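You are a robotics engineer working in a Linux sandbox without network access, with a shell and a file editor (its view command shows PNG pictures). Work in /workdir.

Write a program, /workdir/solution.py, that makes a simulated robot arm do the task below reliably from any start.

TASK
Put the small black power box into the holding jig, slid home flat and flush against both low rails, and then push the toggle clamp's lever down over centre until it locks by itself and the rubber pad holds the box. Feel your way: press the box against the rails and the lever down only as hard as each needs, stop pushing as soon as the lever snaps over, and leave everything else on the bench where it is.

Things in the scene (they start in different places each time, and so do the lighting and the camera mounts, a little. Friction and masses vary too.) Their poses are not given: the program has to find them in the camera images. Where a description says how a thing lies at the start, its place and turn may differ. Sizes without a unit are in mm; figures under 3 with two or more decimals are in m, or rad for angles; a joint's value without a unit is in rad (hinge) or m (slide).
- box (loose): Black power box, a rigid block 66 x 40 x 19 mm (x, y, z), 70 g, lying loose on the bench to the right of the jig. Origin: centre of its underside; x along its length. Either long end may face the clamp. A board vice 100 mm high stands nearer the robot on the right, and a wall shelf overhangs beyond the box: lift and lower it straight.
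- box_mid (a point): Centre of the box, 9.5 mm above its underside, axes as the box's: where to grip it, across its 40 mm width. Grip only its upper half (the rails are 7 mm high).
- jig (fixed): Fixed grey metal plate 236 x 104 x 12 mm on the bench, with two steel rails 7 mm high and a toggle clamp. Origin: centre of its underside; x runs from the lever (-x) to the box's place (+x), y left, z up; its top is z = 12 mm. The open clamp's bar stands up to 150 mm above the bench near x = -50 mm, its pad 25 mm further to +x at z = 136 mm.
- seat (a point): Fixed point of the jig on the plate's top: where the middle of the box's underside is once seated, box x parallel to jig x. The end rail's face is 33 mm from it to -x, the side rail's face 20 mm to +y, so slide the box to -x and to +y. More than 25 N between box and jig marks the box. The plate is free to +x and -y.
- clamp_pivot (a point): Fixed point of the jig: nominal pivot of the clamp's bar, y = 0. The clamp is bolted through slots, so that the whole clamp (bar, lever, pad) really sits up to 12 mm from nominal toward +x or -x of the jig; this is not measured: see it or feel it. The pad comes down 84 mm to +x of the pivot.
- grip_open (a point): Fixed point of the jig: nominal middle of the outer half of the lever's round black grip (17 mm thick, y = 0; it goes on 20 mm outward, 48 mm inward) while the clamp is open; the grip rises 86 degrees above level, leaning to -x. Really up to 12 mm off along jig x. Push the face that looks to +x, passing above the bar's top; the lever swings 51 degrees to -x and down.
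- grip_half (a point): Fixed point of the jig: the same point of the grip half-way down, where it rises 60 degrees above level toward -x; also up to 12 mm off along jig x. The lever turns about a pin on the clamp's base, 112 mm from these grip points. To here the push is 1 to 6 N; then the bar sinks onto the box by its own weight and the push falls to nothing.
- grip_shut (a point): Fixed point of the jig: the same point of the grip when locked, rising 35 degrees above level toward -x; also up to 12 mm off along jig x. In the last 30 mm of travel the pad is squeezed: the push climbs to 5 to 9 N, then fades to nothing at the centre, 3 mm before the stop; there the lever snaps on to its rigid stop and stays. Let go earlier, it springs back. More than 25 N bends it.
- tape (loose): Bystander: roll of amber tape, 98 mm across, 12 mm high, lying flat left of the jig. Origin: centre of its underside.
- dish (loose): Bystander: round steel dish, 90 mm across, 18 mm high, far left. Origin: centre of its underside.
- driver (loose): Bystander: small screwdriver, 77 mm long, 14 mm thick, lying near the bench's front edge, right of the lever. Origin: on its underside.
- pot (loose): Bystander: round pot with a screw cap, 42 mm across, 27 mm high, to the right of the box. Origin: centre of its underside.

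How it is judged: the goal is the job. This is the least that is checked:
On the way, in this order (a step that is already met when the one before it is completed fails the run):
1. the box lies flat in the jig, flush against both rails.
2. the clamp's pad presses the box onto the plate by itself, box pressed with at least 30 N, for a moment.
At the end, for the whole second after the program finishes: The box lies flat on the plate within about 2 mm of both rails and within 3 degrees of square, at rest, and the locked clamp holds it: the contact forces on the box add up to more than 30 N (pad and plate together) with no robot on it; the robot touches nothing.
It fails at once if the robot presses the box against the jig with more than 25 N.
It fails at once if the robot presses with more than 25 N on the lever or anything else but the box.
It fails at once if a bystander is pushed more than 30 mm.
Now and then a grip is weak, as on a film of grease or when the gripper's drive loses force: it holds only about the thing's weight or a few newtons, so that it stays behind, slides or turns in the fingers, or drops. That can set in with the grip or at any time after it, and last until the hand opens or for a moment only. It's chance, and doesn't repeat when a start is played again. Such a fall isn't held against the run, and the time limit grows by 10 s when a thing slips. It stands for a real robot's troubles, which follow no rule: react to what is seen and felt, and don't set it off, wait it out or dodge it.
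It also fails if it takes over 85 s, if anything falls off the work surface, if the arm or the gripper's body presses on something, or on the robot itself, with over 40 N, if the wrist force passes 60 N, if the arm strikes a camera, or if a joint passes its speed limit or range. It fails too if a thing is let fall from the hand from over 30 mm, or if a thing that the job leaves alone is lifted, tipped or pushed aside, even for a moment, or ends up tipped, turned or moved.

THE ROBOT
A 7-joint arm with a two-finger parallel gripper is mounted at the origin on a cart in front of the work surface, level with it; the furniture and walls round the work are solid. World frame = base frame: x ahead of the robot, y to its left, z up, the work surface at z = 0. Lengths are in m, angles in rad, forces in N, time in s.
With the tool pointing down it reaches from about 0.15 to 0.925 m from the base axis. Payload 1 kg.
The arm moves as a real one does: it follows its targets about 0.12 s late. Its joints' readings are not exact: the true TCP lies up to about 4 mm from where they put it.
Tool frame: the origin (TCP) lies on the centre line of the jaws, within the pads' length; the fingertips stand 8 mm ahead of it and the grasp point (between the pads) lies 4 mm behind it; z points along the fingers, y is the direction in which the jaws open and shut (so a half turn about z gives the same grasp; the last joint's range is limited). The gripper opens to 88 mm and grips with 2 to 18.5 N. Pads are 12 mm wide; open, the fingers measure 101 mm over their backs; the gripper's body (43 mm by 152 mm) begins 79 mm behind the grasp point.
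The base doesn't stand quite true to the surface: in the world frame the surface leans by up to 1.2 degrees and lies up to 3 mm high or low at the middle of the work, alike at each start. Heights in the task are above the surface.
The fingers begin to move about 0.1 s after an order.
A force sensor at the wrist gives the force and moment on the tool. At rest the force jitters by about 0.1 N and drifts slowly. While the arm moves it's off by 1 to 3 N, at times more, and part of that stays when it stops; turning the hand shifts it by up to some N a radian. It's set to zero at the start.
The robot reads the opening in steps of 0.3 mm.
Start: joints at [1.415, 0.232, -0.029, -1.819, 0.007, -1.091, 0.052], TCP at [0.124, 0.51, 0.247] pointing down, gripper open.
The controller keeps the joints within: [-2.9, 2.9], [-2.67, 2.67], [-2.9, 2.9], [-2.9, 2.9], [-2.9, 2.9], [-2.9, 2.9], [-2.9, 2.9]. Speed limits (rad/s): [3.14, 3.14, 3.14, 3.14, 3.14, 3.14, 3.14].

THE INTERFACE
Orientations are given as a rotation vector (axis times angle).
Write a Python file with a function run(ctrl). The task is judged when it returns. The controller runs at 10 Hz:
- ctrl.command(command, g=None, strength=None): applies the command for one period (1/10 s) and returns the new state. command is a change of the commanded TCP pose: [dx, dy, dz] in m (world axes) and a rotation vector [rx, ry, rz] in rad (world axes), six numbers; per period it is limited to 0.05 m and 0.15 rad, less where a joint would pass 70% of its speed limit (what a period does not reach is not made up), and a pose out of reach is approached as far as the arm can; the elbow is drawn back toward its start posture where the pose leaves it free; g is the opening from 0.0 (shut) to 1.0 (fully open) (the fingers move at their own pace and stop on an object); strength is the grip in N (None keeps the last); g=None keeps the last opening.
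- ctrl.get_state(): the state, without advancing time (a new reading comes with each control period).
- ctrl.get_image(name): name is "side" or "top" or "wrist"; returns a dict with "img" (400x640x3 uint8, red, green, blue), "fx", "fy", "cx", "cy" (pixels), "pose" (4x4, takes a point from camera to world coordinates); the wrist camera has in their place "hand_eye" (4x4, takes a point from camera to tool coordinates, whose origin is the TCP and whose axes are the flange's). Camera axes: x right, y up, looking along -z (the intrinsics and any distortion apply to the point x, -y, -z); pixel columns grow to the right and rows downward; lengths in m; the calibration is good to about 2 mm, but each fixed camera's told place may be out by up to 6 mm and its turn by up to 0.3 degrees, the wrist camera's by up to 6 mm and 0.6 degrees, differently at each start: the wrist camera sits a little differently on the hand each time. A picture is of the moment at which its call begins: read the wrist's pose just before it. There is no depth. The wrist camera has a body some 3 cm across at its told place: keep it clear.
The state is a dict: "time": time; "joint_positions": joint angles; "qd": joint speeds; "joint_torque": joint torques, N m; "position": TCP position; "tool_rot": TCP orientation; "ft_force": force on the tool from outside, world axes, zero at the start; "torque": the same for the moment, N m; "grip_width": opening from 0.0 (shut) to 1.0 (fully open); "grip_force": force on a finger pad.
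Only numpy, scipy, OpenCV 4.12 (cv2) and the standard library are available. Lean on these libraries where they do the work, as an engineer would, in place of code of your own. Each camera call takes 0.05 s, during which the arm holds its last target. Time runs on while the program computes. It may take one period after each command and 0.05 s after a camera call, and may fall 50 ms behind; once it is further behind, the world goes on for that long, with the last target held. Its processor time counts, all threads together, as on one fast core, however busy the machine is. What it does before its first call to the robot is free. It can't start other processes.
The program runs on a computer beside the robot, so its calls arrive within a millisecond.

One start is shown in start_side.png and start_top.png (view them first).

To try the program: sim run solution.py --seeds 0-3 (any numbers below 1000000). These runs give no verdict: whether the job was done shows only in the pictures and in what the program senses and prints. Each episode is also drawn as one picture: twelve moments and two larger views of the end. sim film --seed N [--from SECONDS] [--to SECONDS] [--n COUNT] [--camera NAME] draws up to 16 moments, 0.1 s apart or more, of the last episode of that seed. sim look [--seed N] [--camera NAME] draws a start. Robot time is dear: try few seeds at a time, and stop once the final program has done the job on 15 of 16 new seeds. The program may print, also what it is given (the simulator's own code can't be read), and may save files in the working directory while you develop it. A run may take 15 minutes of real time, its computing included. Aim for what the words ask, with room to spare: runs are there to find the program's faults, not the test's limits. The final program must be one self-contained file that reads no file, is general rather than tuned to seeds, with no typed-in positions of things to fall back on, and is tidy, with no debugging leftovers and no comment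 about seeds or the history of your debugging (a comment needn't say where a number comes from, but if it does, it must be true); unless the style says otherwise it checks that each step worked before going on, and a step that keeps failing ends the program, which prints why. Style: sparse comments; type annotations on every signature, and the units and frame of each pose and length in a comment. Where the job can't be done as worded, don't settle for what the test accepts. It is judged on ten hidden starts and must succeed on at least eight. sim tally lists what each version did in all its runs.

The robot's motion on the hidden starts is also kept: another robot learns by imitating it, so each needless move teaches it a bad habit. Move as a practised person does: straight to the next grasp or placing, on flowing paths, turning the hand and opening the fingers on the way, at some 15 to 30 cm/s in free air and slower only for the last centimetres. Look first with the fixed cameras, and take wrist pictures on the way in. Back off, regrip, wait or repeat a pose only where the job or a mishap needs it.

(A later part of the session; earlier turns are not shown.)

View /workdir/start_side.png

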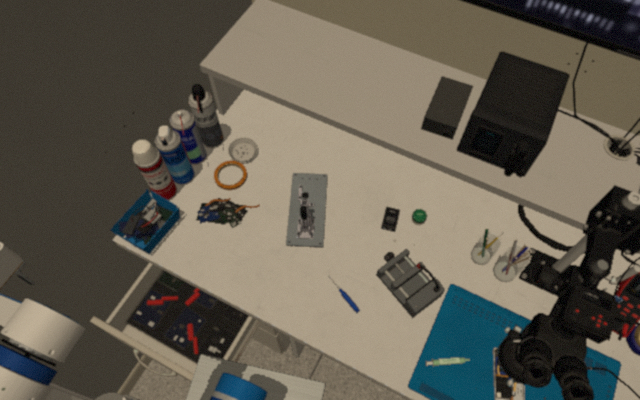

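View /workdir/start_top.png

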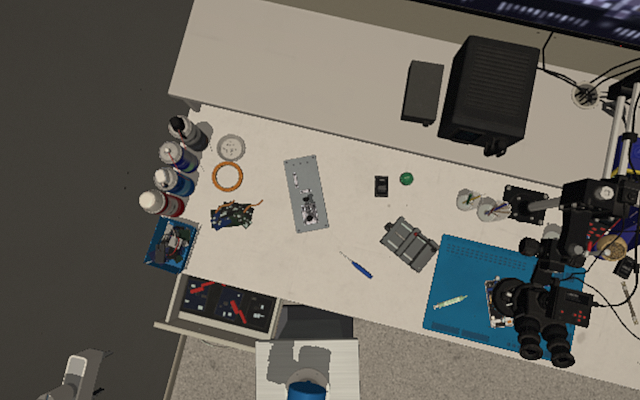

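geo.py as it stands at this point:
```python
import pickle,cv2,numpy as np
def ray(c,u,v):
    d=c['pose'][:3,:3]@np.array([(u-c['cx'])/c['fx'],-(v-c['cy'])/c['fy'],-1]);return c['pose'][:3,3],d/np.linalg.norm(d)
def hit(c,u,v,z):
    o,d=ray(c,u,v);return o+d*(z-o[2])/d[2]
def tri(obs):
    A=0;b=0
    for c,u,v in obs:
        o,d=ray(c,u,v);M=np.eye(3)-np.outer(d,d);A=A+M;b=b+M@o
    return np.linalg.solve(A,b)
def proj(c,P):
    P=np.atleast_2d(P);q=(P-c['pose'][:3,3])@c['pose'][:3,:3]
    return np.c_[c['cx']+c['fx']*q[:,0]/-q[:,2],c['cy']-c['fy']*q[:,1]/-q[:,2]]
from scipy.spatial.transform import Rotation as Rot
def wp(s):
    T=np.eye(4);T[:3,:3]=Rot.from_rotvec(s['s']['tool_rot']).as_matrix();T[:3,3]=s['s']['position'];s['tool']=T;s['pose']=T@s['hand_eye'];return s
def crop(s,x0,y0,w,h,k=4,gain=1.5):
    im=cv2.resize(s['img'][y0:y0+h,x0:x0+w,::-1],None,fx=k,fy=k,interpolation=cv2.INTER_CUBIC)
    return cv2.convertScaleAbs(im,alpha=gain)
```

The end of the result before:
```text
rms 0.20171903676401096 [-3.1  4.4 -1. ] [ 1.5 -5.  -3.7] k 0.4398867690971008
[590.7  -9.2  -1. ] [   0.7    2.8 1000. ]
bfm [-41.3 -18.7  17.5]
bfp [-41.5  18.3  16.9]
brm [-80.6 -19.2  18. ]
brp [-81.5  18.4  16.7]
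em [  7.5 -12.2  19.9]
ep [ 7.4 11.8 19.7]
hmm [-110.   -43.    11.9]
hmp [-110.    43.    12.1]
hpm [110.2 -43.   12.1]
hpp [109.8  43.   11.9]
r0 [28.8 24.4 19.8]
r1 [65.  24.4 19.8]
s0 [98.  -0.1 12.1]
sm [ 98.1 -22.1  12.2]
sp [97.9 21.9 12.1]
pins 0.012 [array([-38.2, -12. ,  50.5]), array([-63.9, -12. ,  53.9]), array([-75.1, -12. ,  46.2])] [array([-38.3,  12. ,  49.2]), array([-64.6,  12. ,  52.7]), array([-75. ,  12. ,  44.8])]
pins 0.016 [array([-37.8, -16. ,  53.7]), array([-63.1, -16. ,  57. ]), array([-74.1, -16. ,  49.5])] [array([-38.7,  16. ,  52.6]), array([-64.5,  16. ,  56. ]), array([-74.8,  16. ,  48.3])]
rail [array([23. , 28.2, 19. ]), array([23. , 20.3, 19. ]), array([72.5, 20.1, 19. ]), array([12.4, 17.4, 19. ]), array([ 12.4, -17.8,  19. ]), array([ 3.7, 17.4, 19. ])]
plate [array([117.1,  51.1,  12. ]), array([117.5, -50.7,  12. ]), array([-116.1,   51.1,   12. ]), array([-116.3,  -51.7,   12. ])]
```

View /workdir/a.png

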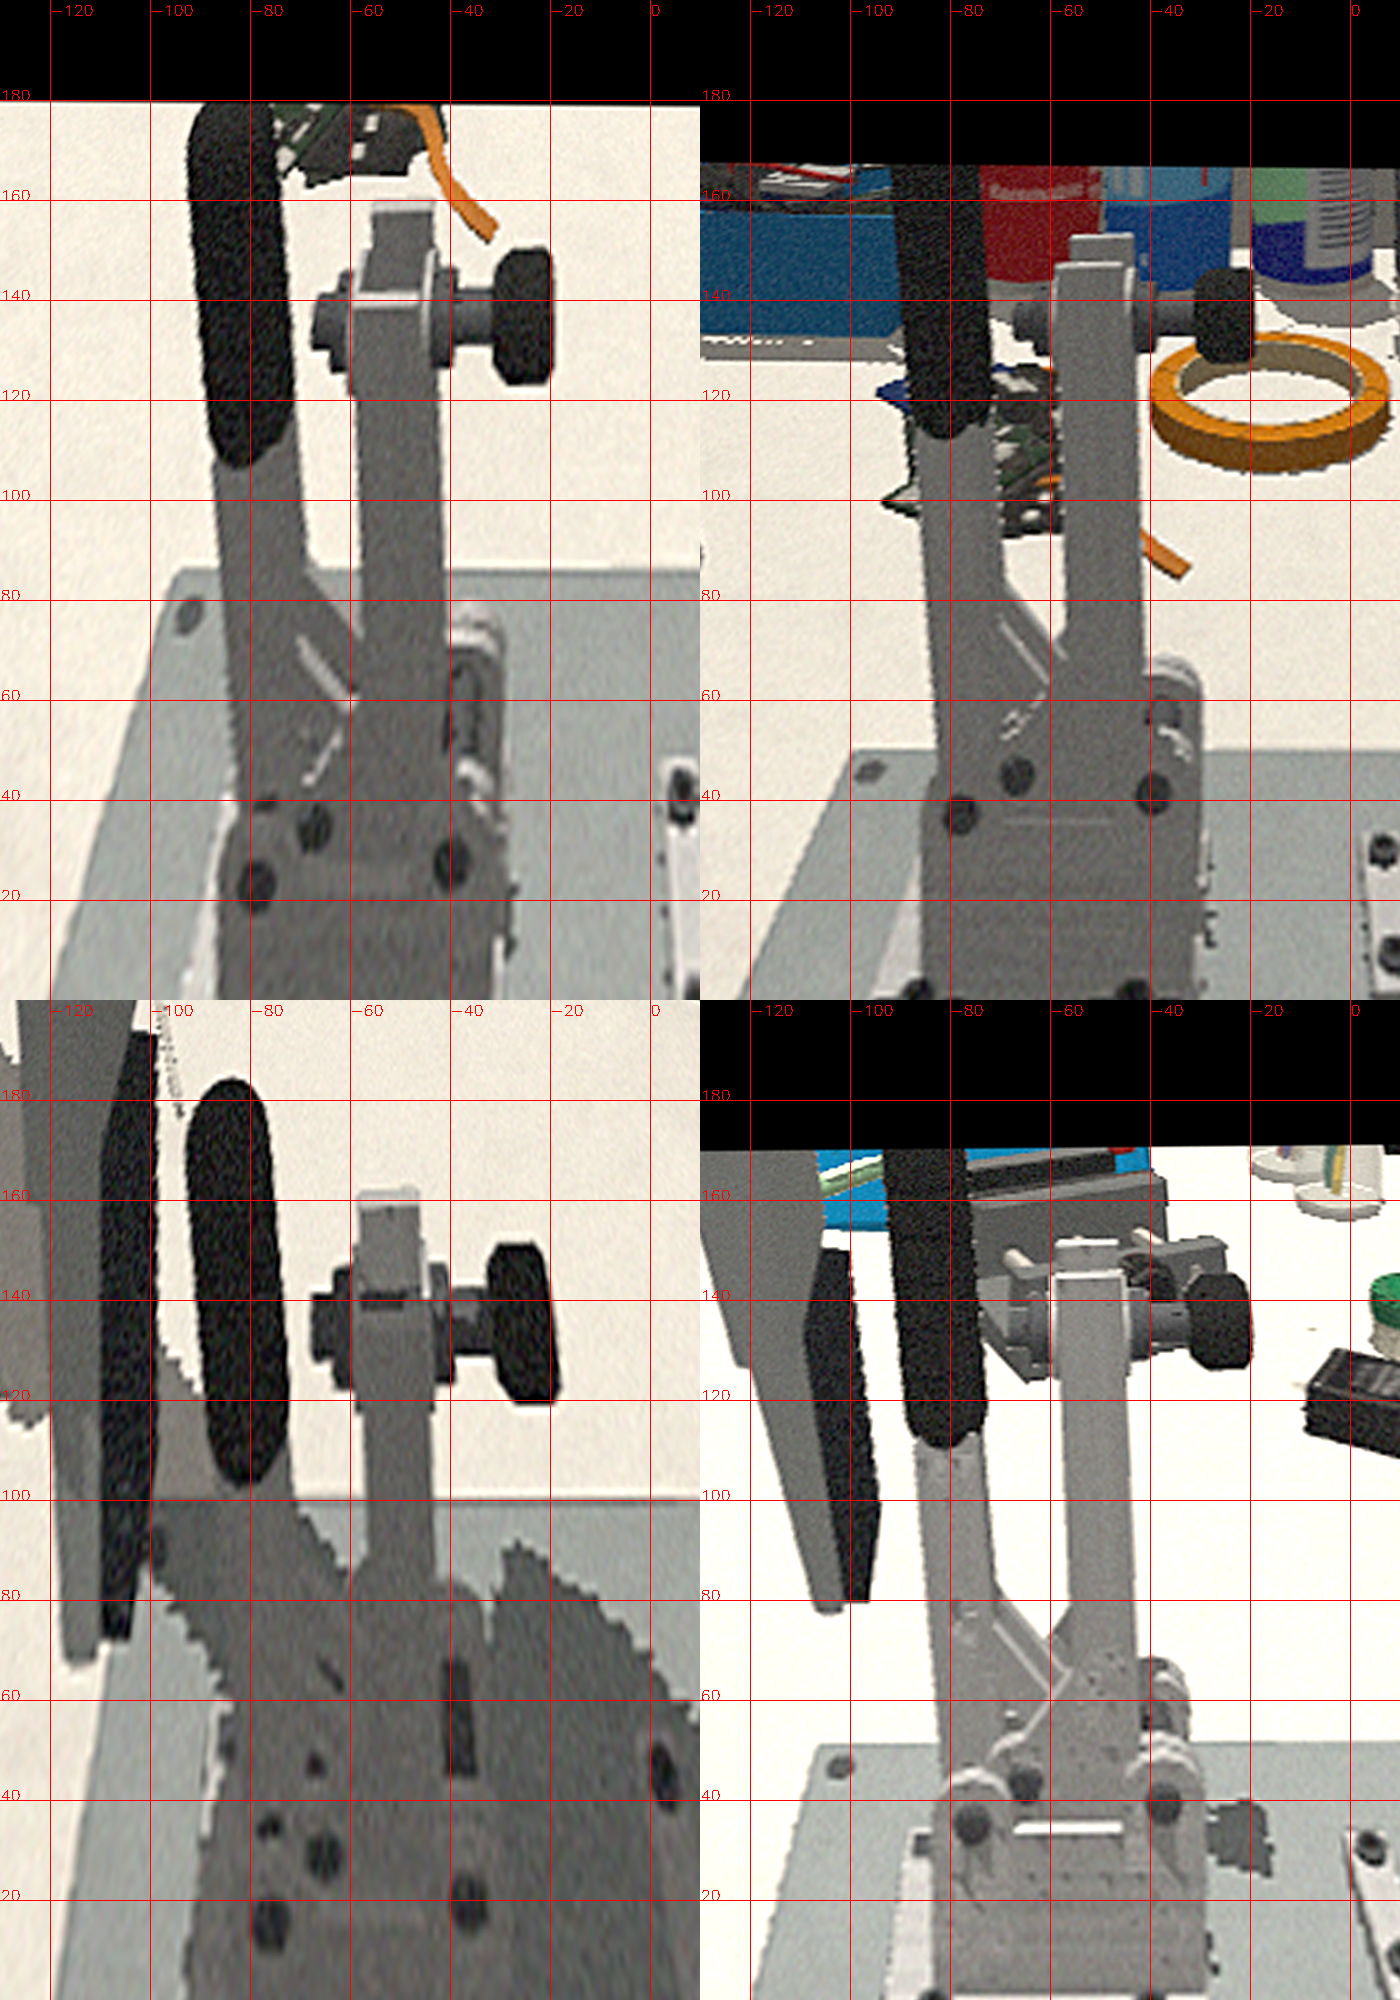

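```bash
cd /workdir; cat > f.py <<'E'
exec(open('ba.py').read().split("def jc")[0])
c=dict(S[3]);c['pose']=S[3]['hand_eye']@T6(x)
im=np.hstack([crop(S[12],190,250,110,150,6,2.2),crop(S[12],450,250,130,150,6,2.2)])
for sg,x0,off in((-1,190,0),(1,450,660)):
  for P in [(6,44,8),(-6,44,8),(6,44,-16),(6,44,-32),(-6,44,-32),(6,50.5,8)]:
    u,v=proj(c,np.array(P)*[1,sg,1]/1e3)[0];cv2.circle(im,(int((u-x0+.5)*6+off),int((v-250+.5)*6)),3,(0,0,255),-1)
cv2.imwrite('a.png',im)
L=d['log']
for s,p in L[:75]: print(round(s['time'],2),(s['position']-p)*1e3,s['ft_force'])
for i in (0,1,2): print(S[i]['s']['grip_width'])
E
python3 f.py | tail -78; time (for s in $(seq 13 60); do sim look --seed $s --camera top >/dev/null; done)
```

View /workdir/a.png

```text
0.2 [-1.4  1.2  0.1] [-0.2  0.1 -0.2]
0.3 [-4.8  4.5  0.6] [-0.4  0.2  0.2]
0.4 [-7.5  7.3  0.8] [-0.7  0.2  0.4]
0.5 [-9.7  8.9  0.4] [-0.2  0.2  0.3]
0.6 [-11.7  10.6   0.2] [-0.7  0.  -0.1]
0.7 [-13.7  12.3   0.1] [-0.8  0.1  0. ]
0.8 [-15.5  13.9   0.1] [-0.5  0.4 -0.5]
0.9 [-17.2  15.4   0. ] [-0.5 -0.5 -0.3]
1.0 [-18.7  16.8  -0. ] [ 0.3  0.3 -0.7]
1.1 [-20.1  18.1  -0. ] [ 0.3 -0.  -0.3]
1.2 [-21.3  19.1  -0. ] [ 1.1  0.9 -0.4]
1.3 [-22.3  20.   -0. ] [-0.8 -0.3 -0.3]
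1.4 [-23.1  20.7  -0. ] [ 0.4  1.2 -0.6]
1.5 [-23.8  21.2   0.1] [ 0.9  0.9 -0. ]
1.6 [-24.8  20.6   0.1] [0.6 0.7 0.3]
1.7 [-25.2  20.7   0. ] [ 0.6 -0.2 -0.2]
1.8 [-25.3  20.7   0.1] [-0.1  0.2 -0.4]
1.9 [-25.1  20.5   0.1] [ 1.3 -0.6 -0. ]
2.0 [-24.7  20.1   0.1] [ 0.9 -0.7  0.3]
2.1 [-24.2  19.5   0.2] [ 0.6 -0.5  0.8]
2.2 [-23.4  18.7   0.2] [-0.2 -1.1  0.2]
2.3 [-22.3  17.7   0.2] [0.9 0.2 0.7]
2.4 [-21.1  16.6   0.2] [ 1.  -0.9 -0.7]
2.5 [-19.6  15.2   0.2] [ 0.5 -1.  -0.3]
2.6 [-17.9  13.4   0.3] [ 0.6 -1.6 -0.1]
2.7 [-15.8  10.3   0.5] [ 1.  -0.4 -0.7]
2.8 [-13.6   7.9   0.6] [ 1.8 -1.1 -0.9]
2.9 [-11.4   5.8   0.6] [ 1.5 -1.7  0.3]
3.0 [-8.6  4.6  0.5] [ 0.6 -2.2  0.3]
3.1 [-5.6  3.5  0.2] [ 1.5 -0.5  0.2]
3.2 [-2.6  1.5  0.1] [ 0.9 -1.5 -0.1]
3.3 [-0.6  0.2 -0.1] [ 1.1 -1.3  0. ]
3.4 [ 0.1  0.3 -0.8] [ 0.9 -1.2  0. ]
3.5 [ 0.7  0.6 -0.3] [ 1.1 -0.9 -0.1]
3.6 [0.6 0.6 0.1] [ 0.7 -1.  -0.2]
3.7 [0.3 0.4 0.1] [ 0.8 -1.1 -0.1]
3.85 [1.9 5.9 0.1] [ 1.3 -0.9  0. ]
3.95 [ 5.  16.2 -0.1] [ 1.2 -0.4 -0.4]
4.05 [ 7.2 25.5 -0.4] [ 1.4 -0.8  0.1]
4.15 [ 8.3 27.9 -0.2] [ 1.4 -2.1 -0.4]
4.25 [ 8.  25.5  0.1] [ 1.1 -2.3  0.6]
4.35 [ 6.1 19.3  0.3] [ 1.1 -2.3 -0.7]
4.45 [3.  9.2 0.3] [ 1.3 -1.4 -0.6]
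4.55 [0.5 0.4 0.3] [ 1.4 -1.4 -0.4]
4.65 [ 0.1 -1.2  0.3] [ 1.1 -1.5 -0.1]
4.75 [ 0.2 -0.2  0.1] [ 0.9 -1.7  0.2]
4.85 [ 0.2  0.3 -0. ] [ 1.  -1.7 -0.2]
4.95 [ 0.2  0.3 -0. ] [ 1.  -1.4 -0.1]
5.1 [-6.4  2.1  2.8] [ 0.3 -1.4 -0.2]
5.2 [-16.8   4.9   8. ] [ 0.5 -2.3 -0.4]
5.3 [-21.4   6.7  10.6] [ 1.4 -1.9 -0.3]
5.4 [-19.7   6.2   9.4] [ 0.4 -0.8 -1.1]
5.5 [-10.9   3.2   4.6] [ 0.7 -2.2 -0.2]
5.6 [-2.6  0.5  0.3] [ 1.1 -1.7 -0.1]
5.7 [-0.6 -0.1 -0.4] [ 0.8 -1.6  0.2]
5.8 [-0.1  0.1 -0.7] [ 1.1 -1.5 -0.1]
5.9 [ 0.5  0.3 -0.2] [ 1.  -1.7  0.2]
6.0 [0.9 0.3 0.4] [ 1.3 -1.4  0.2]
6.15 [-2.2  1.1  2.3] [ 1.  -1.5 -0.1]
6.25 [-7.5  2.2  5.7] [ 0.3 -1.7  0.2]
6.35 [-9.6  3.   7.2] [ 0.6 -1.6  0.6]
6.45 [-8.5  2.7  6.1] [ 0.9 -1.3 -0.2]
6.55 [-4.6  1.4  2.8] [ 0.5 -2.1 -0.3]
6.65 [-1.1  0.1  0.1] [ 1.3 -1.6 -0.3]
6.75 [-0.2 -0.1 -0.4] [ 1.1 -1.4  0.2]
6.85 [ 0.2  0.  -0.6] [ 1.2 -1.5  0.2]
6.95 [ 0.6  0.2 -0.6] [ 0.8 -1.3  0.1]
7.05 [1.  0.2 0.1] [ 1.  -1.6  0.1]
7.2 [0.6 0.2 6.9] [ 0.9 -1.3  0. ]
7.3 [ 0.4  0.3 19.8] [ 0.9 -1.6  0.4]
7.4 [-0.1  0.5 27.2] [ 0.8 -1.1  1.3]
7.5 [-0.7  0.6 28.3] [ 0.7 -1.3  0.3]
7.6 [-1.   0.5 23.3] [ 0.9 -1.3 -0.7]
7.7 [-1.2  0.4 11.9] [ 0.8 -1.2 -1. ]
7.8 [-0.8  0.2  2.3] [ 1.2 -1.1 -0.3]
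1.0014185201997277
1.0014185201997277
1.0014185201997277

real	5m19.114s
user	0m3.170s
sys	0m1.151s
```

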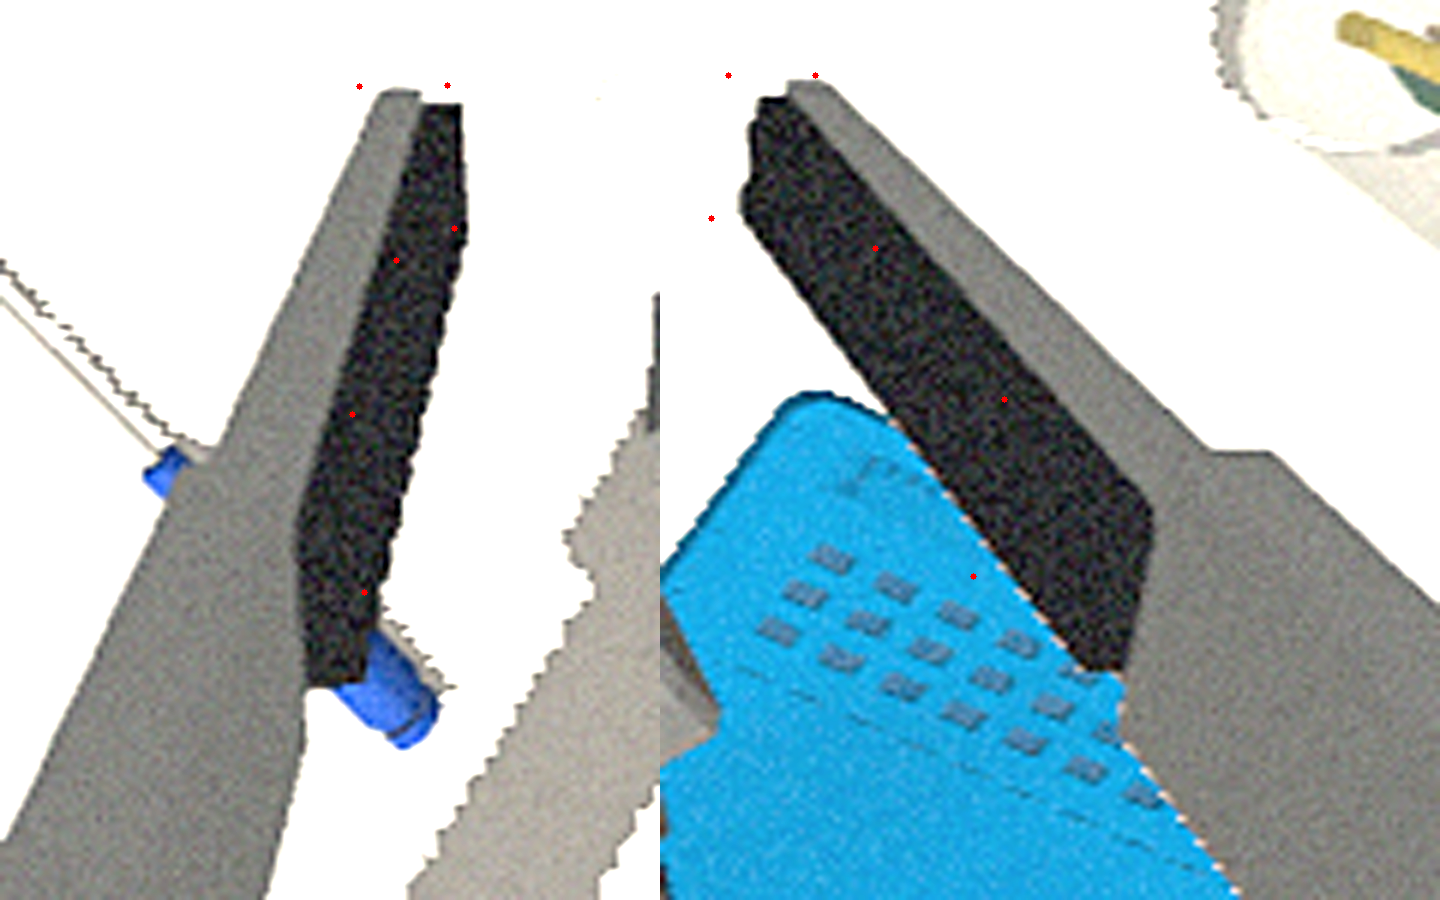

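```bash
cd /workdir; cat > t1.py <<'E'
from geo import *
import time
d=pickle.load(open('probe.pkl','rb'));T=dict(d['top'])
def plan_view(c,img,centre,yaw,z,half,res):
    n=int(half/res);cs,sn=np.cos(yaw),np.sin(yaw)
    A=np.array([[cs*res,-sn*res,0],[sn*res,cs*res,0],[0,0,z],[0,0,1]]);A[:2,2]=centre-A[:2,:2]@[n,n]
    K=np.array([[c['fx'],0,-c['cx']],[0,-c['fy'],-c['cy']],[0,0,-1]])
    H=K@np.linalg.inv(c['pose'])[:3]@A
    return cv2.warpPerspective(img,H,(2*n+1,2*n+1),flags=cv2.INTER_LINEAR|cv2.WARP_INVERSE_MAP,borderMode=cv2.BORDER_REPLICATE),A
def rect_score(im,L,W,dark):
    sides=[]
    for ax,(a,b) in enumerate(((L,W),(W,L))):
        g=cv2.Sobel(im,cv2.CV_32F,1-ax,ax,scale=.25)
        k=int(b*.85)|1
        if dark: g=np.clip(g,-.8,.8)
        else: g=np.clip(g,-.15,.15)
        g=cv2.blur(g,(1,k) if ax==0 else (k,1))
        for sg in(1,-1):
            e=np.maximum(sg*g,0) if dark else np.sqrt(cv2.transform(g*g,np.ones((1,3))))
            sides.append(np.roll(e,-sg*int(round(a/2)),axis=1-ax))
    return np.sqrt(np.sqrt(sides[0]*sides[1]*sides[2]*sides[3]))
def find(c,img,centre,half,z,size,yaws,dark,res=.003):
    best=(-1,)
    for yaw in yaws:
        im,A=plan_view(c,img,centre,yaw,z,half,res)
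        s=rect_score(im,size[0]/res,size[1]/res,dark)
        m=int(size[0]/res/2)+2;s[:m]=s[-m:]=0;s[:,:m]=s[:,-m:]=0
        _,v,_,(i,j)=cv2.minMaxLoc(s)
        if v>best[0]: best=(v,(A@[i,j,1])[:2],yaw)
    return best
out=[];rows=[]
for s in range(1,61):
    im=cv2.imread(f'pics/look_{s}.png');lg=np.log(im.astype('f4')+8);t=time.process_time()
    j=find(T,lg,np.array([.6,0]),.3,.012,(.236,.104),np.radians(np.arange(-44,45,4)),False,.004)
    j=find(T,lg,j[1],.14,.012,(.236,.104),j[2]+np.radians(np.arange(-3,3.1,1)),False,.002)
    g=lg.mean(2)
    b=find(T,g,j[1]+[0,-.22],.22,.015,(.066,.042),np.radians(np.arange(-90,90,7.5)),True)
    b=find(T,g,b[1],.06,.015,(.066,.042),b[2]+np.radians(np.arange(-6,6.1,2)),True,.0015)
    t=time.process_time()-t
    for r,(L,W) in((j,(.236,.104)),(b,(.066,.04))):
        R=Rot.from_euler('z',r[2]);P=R.apply(np.array([[1,1,0],[1,-1,0],[-1,-1,0],[-1,1,0]])*[L/2,W/2,0])+[*r[1],.014]
        cv2.polylines(im,[(proj(T,P)*16).astype('i4')],True,(0,0,255),1,cv2.LINE_AA,4)
    out.append(im[110:290,240:430])
    gg=g.copy();cols=np.arange(280,380,5);vv=[90+np.argmin(gg[90:150,c]) for c in cols]
    E=np.array([hit(T,c,v,.185) for c,v in zip(cols,vv)]);pf=np.polyfit(E[:,1],E[:,0],1);nn=np.array([1,-pf[0]])/np.hypot(1,pf[0])
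    gap=lambda p:(pf[1]/np.hypot(1,pf[0])-nn@p)*1e3
    u=lambda a:np.array([np.cos(a),np.sin(a)]);v=lambda a:np.array([-np.sin(a),np.cos(a)])
    rel=Rot.from_euler('z',-j[2]).apply([*(b[1]-j[1]),0])*1e3
    print(s,'%.2f'%t,'jig %.2f'%j[0],j[1].round(3),round(np.degrees(j[2])),'box %.2f'%b[0],b[1].round(3),round(np.degrees(b[2])),'rel',rel[:2].round(),'shelf',pf.round(3),'gap box %.0f seat %.0f'%(gap(b[1]+.076*u(b[2])+.018*v(b[2])),gap(j[1]+.126*u(j[2])+.018*v(j[2]))))
cv2.imwrite('a.png',np.vstack([np.hstack(out[i:i+10]) for i in range(0,60,10)]))
E
python3 t1.py
```

View /workdir/a.png

```text
1 0.12 jig 0.26 [0.656 0.093] 17 box 0.75 [ 0.515 -0.138] 20 rel [-203. -180.] shelf [0.249 0.796] gap box 187 seat 59
2 0.11 jig 0.26 [ 0.621 -0.05 ] 15 box 0.67 [ 0.584 -0.196] 24 rel [ -74. -131.] shelf [0.235 0.786] gap box 103 seat 47
3 0.10 jig 0.26 [0.657 0.044] 4 box 0.71 [ 0.534 -0.113] 3 rel [-134. -149.] shelf [0.249 0.788] gap box 152 seat 23
4 0.12 jig 0.23 [ 0.605 -0.005] 7 box 0.73 [ 0.581 -0.174] 7 rel [ -44. -165.] shelf [0.055 0.752] gap box 90 seat 26
5 0.11 jig 0.26 [0.64  0.015] -6 box 0.64 [ 0.552 -0.141] 13 rel [ -72. -164.] shelf [0.246 0.775] gap box 123 seat 11
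6 0.12 jig 0.25 [0.635 0.048] -5 box 0.51 [ 0.548 -0.18 ] -22 rel [ -67. -234.] shelf [0.286 0.79 ] gap box 106 seat 41
7 0.12 jig 0.24 [0.625 0.11 ] -8 box 0.79 [ 0.574 -0.076] 26 rel [ -25. -191.] shelf [0.255 0.79 ] gap box 145 seat 63
8 0.11 jig 0.26 [ 0.599 -0.015] 12 box 0.72 [ 0.531 -0.147] -2 rel [ -94. -116.] shelf [0.236 0.772] gap box 129 seat 59
9 0.12 jig 0.26 [0.678 0.078] 9 box 0.71 [ 0.612 -0.163] 0 rel [-103. -228.] shelf [0.273 0.789] gap box 59 seat 20
10 0.13 jig 0.26 [0.615 0.05 ] -10 box 0.62 [ 0.698 -0.094] 26 rel [ 107. -128.] shelf [0.241 0.776] gap box 7 seat 44
11 0.14 jig 0.24 [0.57  0.042] -17 box 0.67 [ 0.476 -0.057] -1 rel [ -61. -122.] shelf [0.264 0.766] gap box 196 seat 73
12 0.12 jig 0.26 [0.607 0.054] -12 box 0.69 [ 0.605 -0.077] -28 rel [  25. -128.] shelf [0.294 0.779] gap box 66 seat 55
13 0.12 jig 0.26 [0.633 0.018] -7 box 0.60 [ 0.593 -0.108] -3 rel [ -25. -130.] shelf [0.242 0.799] gap box 103 seat 42
14 0.12 jig 0.26 [ 0.59  -0.001] 14 box 0.76 [ 0.653 -0.118] 18 rel [  33. -129.] shelf [0.23  0.767] gap box 29 seat 69
15 0.15 jig 0.26 [ 0.604 -0.043] -15 box 0.56 [ 0.547 -0.201] 13 rel [ -14. -167.] shelf [0.254 0.787] gap box 124 seat 40
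16 0.10 jig 0.26 [ 0.613 -0.069] -5 box 0.75 [ 0.675 -0.179] -7 rel [  71. -104.] shelf [0.257 0.788] gap box -8 seat 31
17 0.11 jig 0.22 [0.658 0.054] -3 box 0.58 [ 0.577 -0.05 ] 0 rel [ -75. -109.] shelf [0.245 0.796] gap box 131 seat 27
18 0.10 jig 0.25 [0.59  0.059] -13 box 0.65 [ 0.57  -0.104] -6 rel [  17. -163.] shelf [0.251 0.781] gap box 107 seat 74
19 0.10 jig 0.26 [ 0.63  -0.004] -14 box 0.67 [ 0.599 -0.147] 30 rel [   5. -146.] shelf [0.244 0.774] gap box 92 seat 13
20 0.10 jig 0.21 [0.658 0.11 ] 4 box 0.57 [ 0.654 -0.103] 17 rel [ -20. -213.] shelf [0.245 0.777] gap box 39 seat 27
21 0.10 jig 0.26 [0.598 0.001] -15 box 0.61 [ 0.601 -0.133] -17 rel [  37. -129.] shelf [-0.066  0.753] gap box 83 seat 29
22 0.10 jig 0.25 [0.634 0.055] 5 box 0.72 [ 0.642 -0.165] 18 rel [ -11. -220.] shelf [0.035 0.758] gap box 45 seat 2
23 0.10 jig 0.26 [0.648 0.015] -15 box 0.61 [ 0.685 -0.114] 7 rel [  69. -115.] shelf [0.297 0.785] gap box 2 seat 10
24 0.10 jig 0.25 [ 0.644 -0.034] 0 box 0.63 [ 0.603 -0.223] 15 rel [ -41. -189.] shelf [0.267 0.796] gap box 72 seat 21
25 0.13 jig 0.24 [0.662 0.078] -5 box 0.45 [ 0.656 -0.131] 13 rel [  12. -209.] shelf [0.287 0.786] gap box 31 seat 21
26 0.12 jig 0.26 [ 0.627 -0.006] 8 box 0.64 [ 0.568 -0.203] -3 rel [ -86. -187.] shelf [0.257 0.773] gap box 76 seat 30
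27 0.11 jig 0.26 [0.631 0.091] -7 box 0.68 [ 0.551 -0.083] -6 rel [ -58. -182.] shelf [0.288 0.789] gap box 134 seat 55
28 0.11 jig 0.26 [0.602 0.101] -15 box 0.75 [ 0.714 -0.046] -3 rel [ 147. -113.] shelf [0.242 0.779] gap box -20 seat 69
29 0.11 jig 0.26 [0.611 0.077] -8 box 0.74 [ 0.54  -0.203] 20 rel [ -31. -287.] shelf [0.256 0.764] gap box 115 seat 44
30 0.10 jig 0.25 [0.647 0.021] 3 box 0.58 [ 0.597 -0.157] -9 rel [ -59. -176.] shelf [0.278 0.795] gap box 75 seat 35
31 0.11 jig 0.25 [0.636 0.05 ] -1 box 0.74 [ 0.617 -0.175] -6 rel [ -15. -225.] shelf [0.268 0.783] gap box 43 seat 37
32 0.11 jig 0.24 [0.601 0.018] -6 box 0.77 [ 0.619 -0.25 ] -11 rel [  46. -265.] shelf [0.264 0.773] gap box 10 seat 49
33 0.10 jig 0.25 [0.623 0.009] -8 box 0.66 [ 0.649 -0.143] -9 rel [  47. -147.] shelf [0.07  0.755] gap box 18 seat 5
34 0.10 jig 0.26 [0.63  0.002] -1 box 0.57 [ 0.491 -0.138] -2 rel [-137. -143.] shelf [0.235 0.792] gap box 190 seat 38
35 0.12 jig 0.26 [0.65  0.064] 15 box 0.52 [ 0.528 -0.095] 19 rel [-159. -123.] shelf [0.271 0.778] gap box 163 seat 40
36 0.12 jig 0.26 [ 0.607 -0.017] -3 box 0.58 [ 0.49  -0.126] 2 rel [-111. -115.] shelf [0.255 0.772] gap box 174 seat 36
37 0.11 jig 0.26 [0.604 0.083] 6 box 0.75 [ 0.62  -0.237] 12 rel [ -17. -319.] shelf [0.282 0.772] gap box 22 seat 73
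38 0.11 jig 0.26 [0.617 0.043] 4 box 0.63 [ 0.651 -0.205] -12 rel [  17. -250.] shelf [0.259 0.771] gap box -10 seat 47
39 0.11 jig 0.26 [0.666 0.056] -6 box 0.70 [ 0.569 -0.143] 24 rel [ -75. -207.] shelf [0.244 0.794] gap box 135 seat 15
40 0.11 jig 0.26 [0.596 0.024] -17 box 0.65 [ 0.59  -0.129] -18 rel [  39. -148.] shelf [0.28  0.784] gap box 75 seat 60
41 0.11 jig 0.26 [0.588 0.089] -4 box 0.65 [ 0.626 -0.226] 7 rel [  60. -311.] shelf [0.082 0.758] gap box 43 seat 51
42 0.11 jig 0.25 [ 0.598 -0.002] 5 box 0.52 [ 0.577 -0.268] -9 rel [ -44. -263.] shelf [0.15  0.763] gap box 67 seat 44
43 0.11 jig 0.26 [0.622 0.033] 13 box 0.73 [ 0.596 -0.104] 32 rel [ -55. -128.] shelf [0.246 0.786] gap box 119 seat 64
44 0.11 jig 0.26 [0.634 0.07 ] 16 box 0.66 [ 0.649 -0.189] 24 rel [ -57. -253.] shelf [0.255 0.782] gap box 34 seat 61
45 0.10 jig 0.25 [ 0.591 -0.055] 11 box 0.67 [ 0.631 -0.176] 17 rel [  16. -126.] shelf [0.248 0.765] gap box 31 seat 48
46 0.10 jig 0.26 [ 0.665 -0.011] 5 box 0.64 [ 0.624 -0.14 ] 20 rel [ -52. -124.] shelf [0.249 0.8  ] gap box 85 seat 15
47 0.10 jig 0.26 [ 0.628 -0.043] -12 box 0.78 [ 0.613 -0.248] 4 rel [  28. -204.] shelf [0.226 0.791] gap box 52 seat 25
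48 0.10 jig 0.25 [ 0.596 -0.041] 8 box 0.64 [ 0.48  -0.173] -30 rel [-133. -115.] shelf [0.241 0.763] gap box 157 seat 43
49 0.11 jig 0.26 [ 0.602 -0.052] 3 box 0.66 [ 0.621 -0.195] 17 rel [  12. -144.] shelf [0.292 0.782] gap box 46 seat 46
50 0.11 jig 0.26 [0.632 0.04 ] 15 box 0.76 [ 0.629 -0.303] 13 rel [ -91. -331.] shelf [0.28  0.776] gap box 1 seat 50
51 0.11 jig 0.26 [ 0.631 -0.007] -10 box 0.75 [ 0.578 -0.153] 24 rel [ -27. -153.] shelf [0.29 0.79] gap box 115 seat 27
52 0.11 jig 0.24 [0.639 0.064] -16 box 0.62 [ 0.603 -0.176] 24 rel [  32. -240.] shelf [0.259 0.776] gap box 75 seat 22
53 0.11 jig 0.26 [ 0.681 -0.005] 13 box 0.73 [ 0.547 -0.194] -9 rel [-173. -154.] shelf [0.274 0.791] gap box 110 seat 3
54 0.11 jig 0.25 [0.643 0.071] 3 box 0.45 [ 0.456 -0.158] -9 rel [-199. -219.] shelf [0.267 0.774] gap box 193 seat 30
55 0.11 jig 0.26 [0.613 0.047] -8 box 0.76 [ 0.592 -0.131] 4 rel [   4. -179.] shelf [0.244 0.781] gap box 86 seat 51
56 0.12 jig 0.26 [ 0.64  -0.083] 9 box 0.68 [ 0.586 -0.238] -36 rel [ -77. -144.] shelf [0.24  0.768] gap box 45 seat -4
57 0.11 jig 0.26 [0.629 0.049] -5 box 0.73 [ 0.65  -0.102] -7 rel [  34. -148.] shelf [0.26  0.769] gap box 16 seat 27
58 0.10 jig 0.26 [0.613 0.05 ] -12 box 0.49 [ 0.581 -0.073] 2 rel [  -5. -128.] shelf [0.276 0.78 ] gap box 105 seat 50
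59 0.10 jig 0.26 [0.631 0.064] -3 box 0.73 [ 0.658 -0.129] 2 rel [  37. -191.] shelf [0.08  0.755] gap box 14 seat 4
60 0.10 jig 0.26 [0.616 0.046] 16 box 0.45 [ 0.623 -0.138] 19 rel [ -44. -179.] shelf [0.271 0.79 ] gap box 73 seat 82
```

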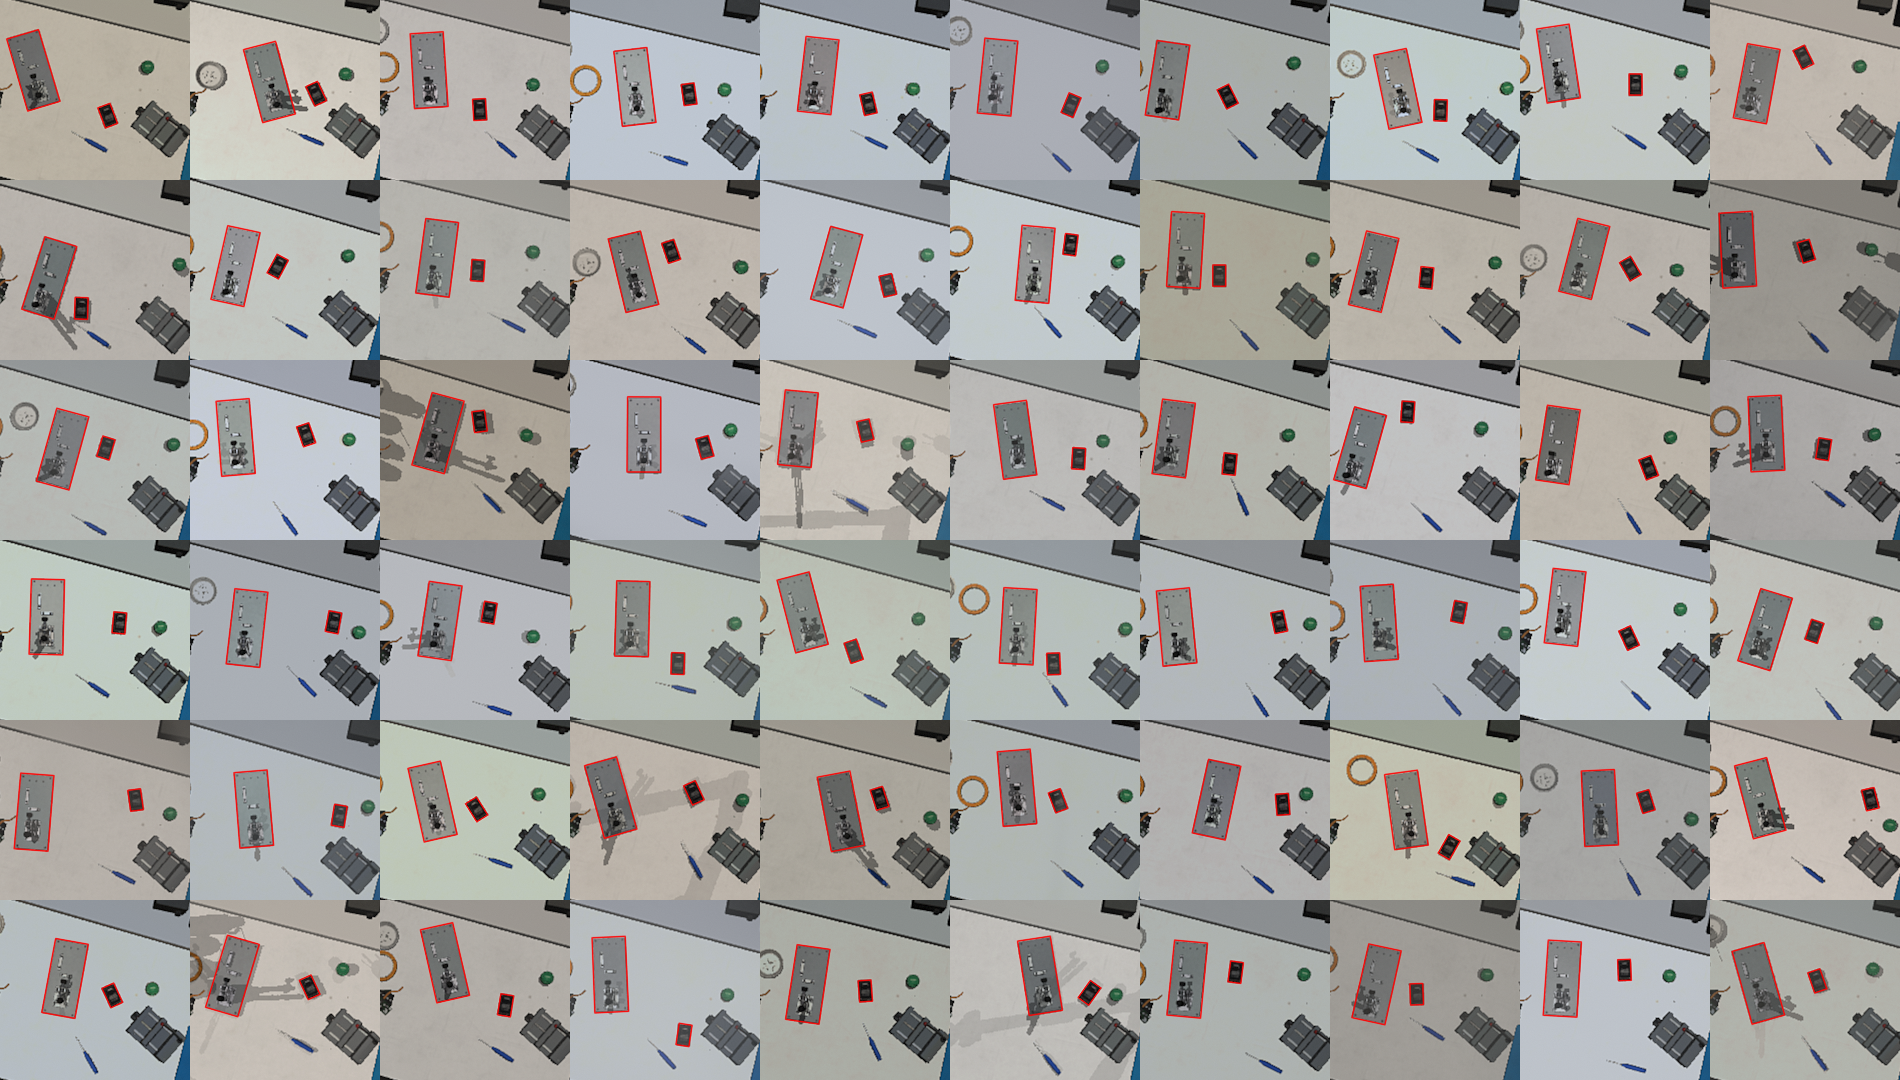

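```bash
cd /workdir; cat > f.py <<'E'
exec(open('ba.py').read().split("def jc")[0])
np.set_printoptions(precision=4)
c=cam(12,x);T=d['top'];Sd=d['side']
def prof(c,cols,r0,r1):
    g=c['img'].mean(2)
    for u in cols: print(u,r0,g[r0:r1,u].round().astype(int).tolist())
prof(c,[480],20,80);prof(c,[620],105,165);prof(T,[250,380],100,145);prof(Sd,[250,380],85,150)
cv2.imwrite('a.png',np.vstack([np.hstack([crop(T,150,60,120,90,5,1),crop(Sd,170,50,120,90,5,1)]),crop(S[12],280,220,240,180,5,1.5)]))
E
python3 f.py | tail -6
```

View /workdir/a.png

```text
480 20 [133, 130, 134, 133, 134, 129, 135, 130, 131, 134, 130, 132, 138, 125, 78, 67, 75, 74, 63, 70, 73, 73, 76, 70, 72, 68, 72, 71, 67, 67, 71, 69, 75, 73, 70, 70, 72, 75, 71, 69, 72, 68, 67, 123, 161, 152, 149, 149, 147, 147, 149, 147, 147, 147, 150, 145, 148, 150, 151, 150]
620 105 [136, 133, 132, 133, 130, 131, 130, 136, 132, 129, 137, 131, 78, 68, 71, 69, 69, 73, 71, 72, 71, 71, 65, 72, 72, 76, 74, 75, 70, 64, 70, 71, 71, 73, 70, 70, 72, 70, 68, 57, 165, 153, 149, 148, 149, 150, 146, 148, 147, 148, 148, 147, 147, 147, 149, 150, 148, 148, 147, 148]
250 100 [156, 155, 156, 156, 155, 155, 155, 154, 156, 158, 164, 130, 73, 67, 145, 183, 179, 178, 179, 178, 179, 180, 178, 180, 180, 180, 180, 179, 180, 181, 180, 181, 181, 181, 180, 180, 181, 181, 181, 182, 183, 181, 181, 182, 180]
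380 100 [153, 153, 154, 154, 155, 153, 154, 153, 154, 154, 155, 153, 153, 153, 154, 155, 153, 154, 154, 155, 154, 154, 155, 155, 155, 154, 155, 154, 154, 154, 155, 155, 156, 155, 155, 155, 155, 156, 155, 154, 156, 156, 155, 155, 158]
250 85 [148, 152, 150, 149, 149, 153, 153, 147, 127, 99, 85, 83, 84, 92, 127, 167, 177, 173, 175, 175, 178, 175, 174, 173, 172, 173, 172, 172, 173, 174, 174, 174, 175, 176, 176, 175, 173, 174, 175, 177, 174, 174, 173, 175, 174, 174, 175, 174, 174, 172, 172, 173, 171, 171, 174, 174, 176, 176, 174, 174, 174, 176, 175, 176, 173]
380 85 [152, 152, 151, 150, 152, 148, 151, 150, 147, 151, 151, 148, 150, 149, 150, 152, 150, 152, 152, 153, 154, 151, 150, 150, 152, 151, 150, 152, 153, 150, 151, 154, 151, 151, 150, 151, 150, 150, 152, 151, 154, 150, 152, 149, 151, 150, 151, 153, 152, 150, 149, 152, 150, 136, 101, 84, 83, 82, 89, 116, 154, 172, 180, 174, 175]
```

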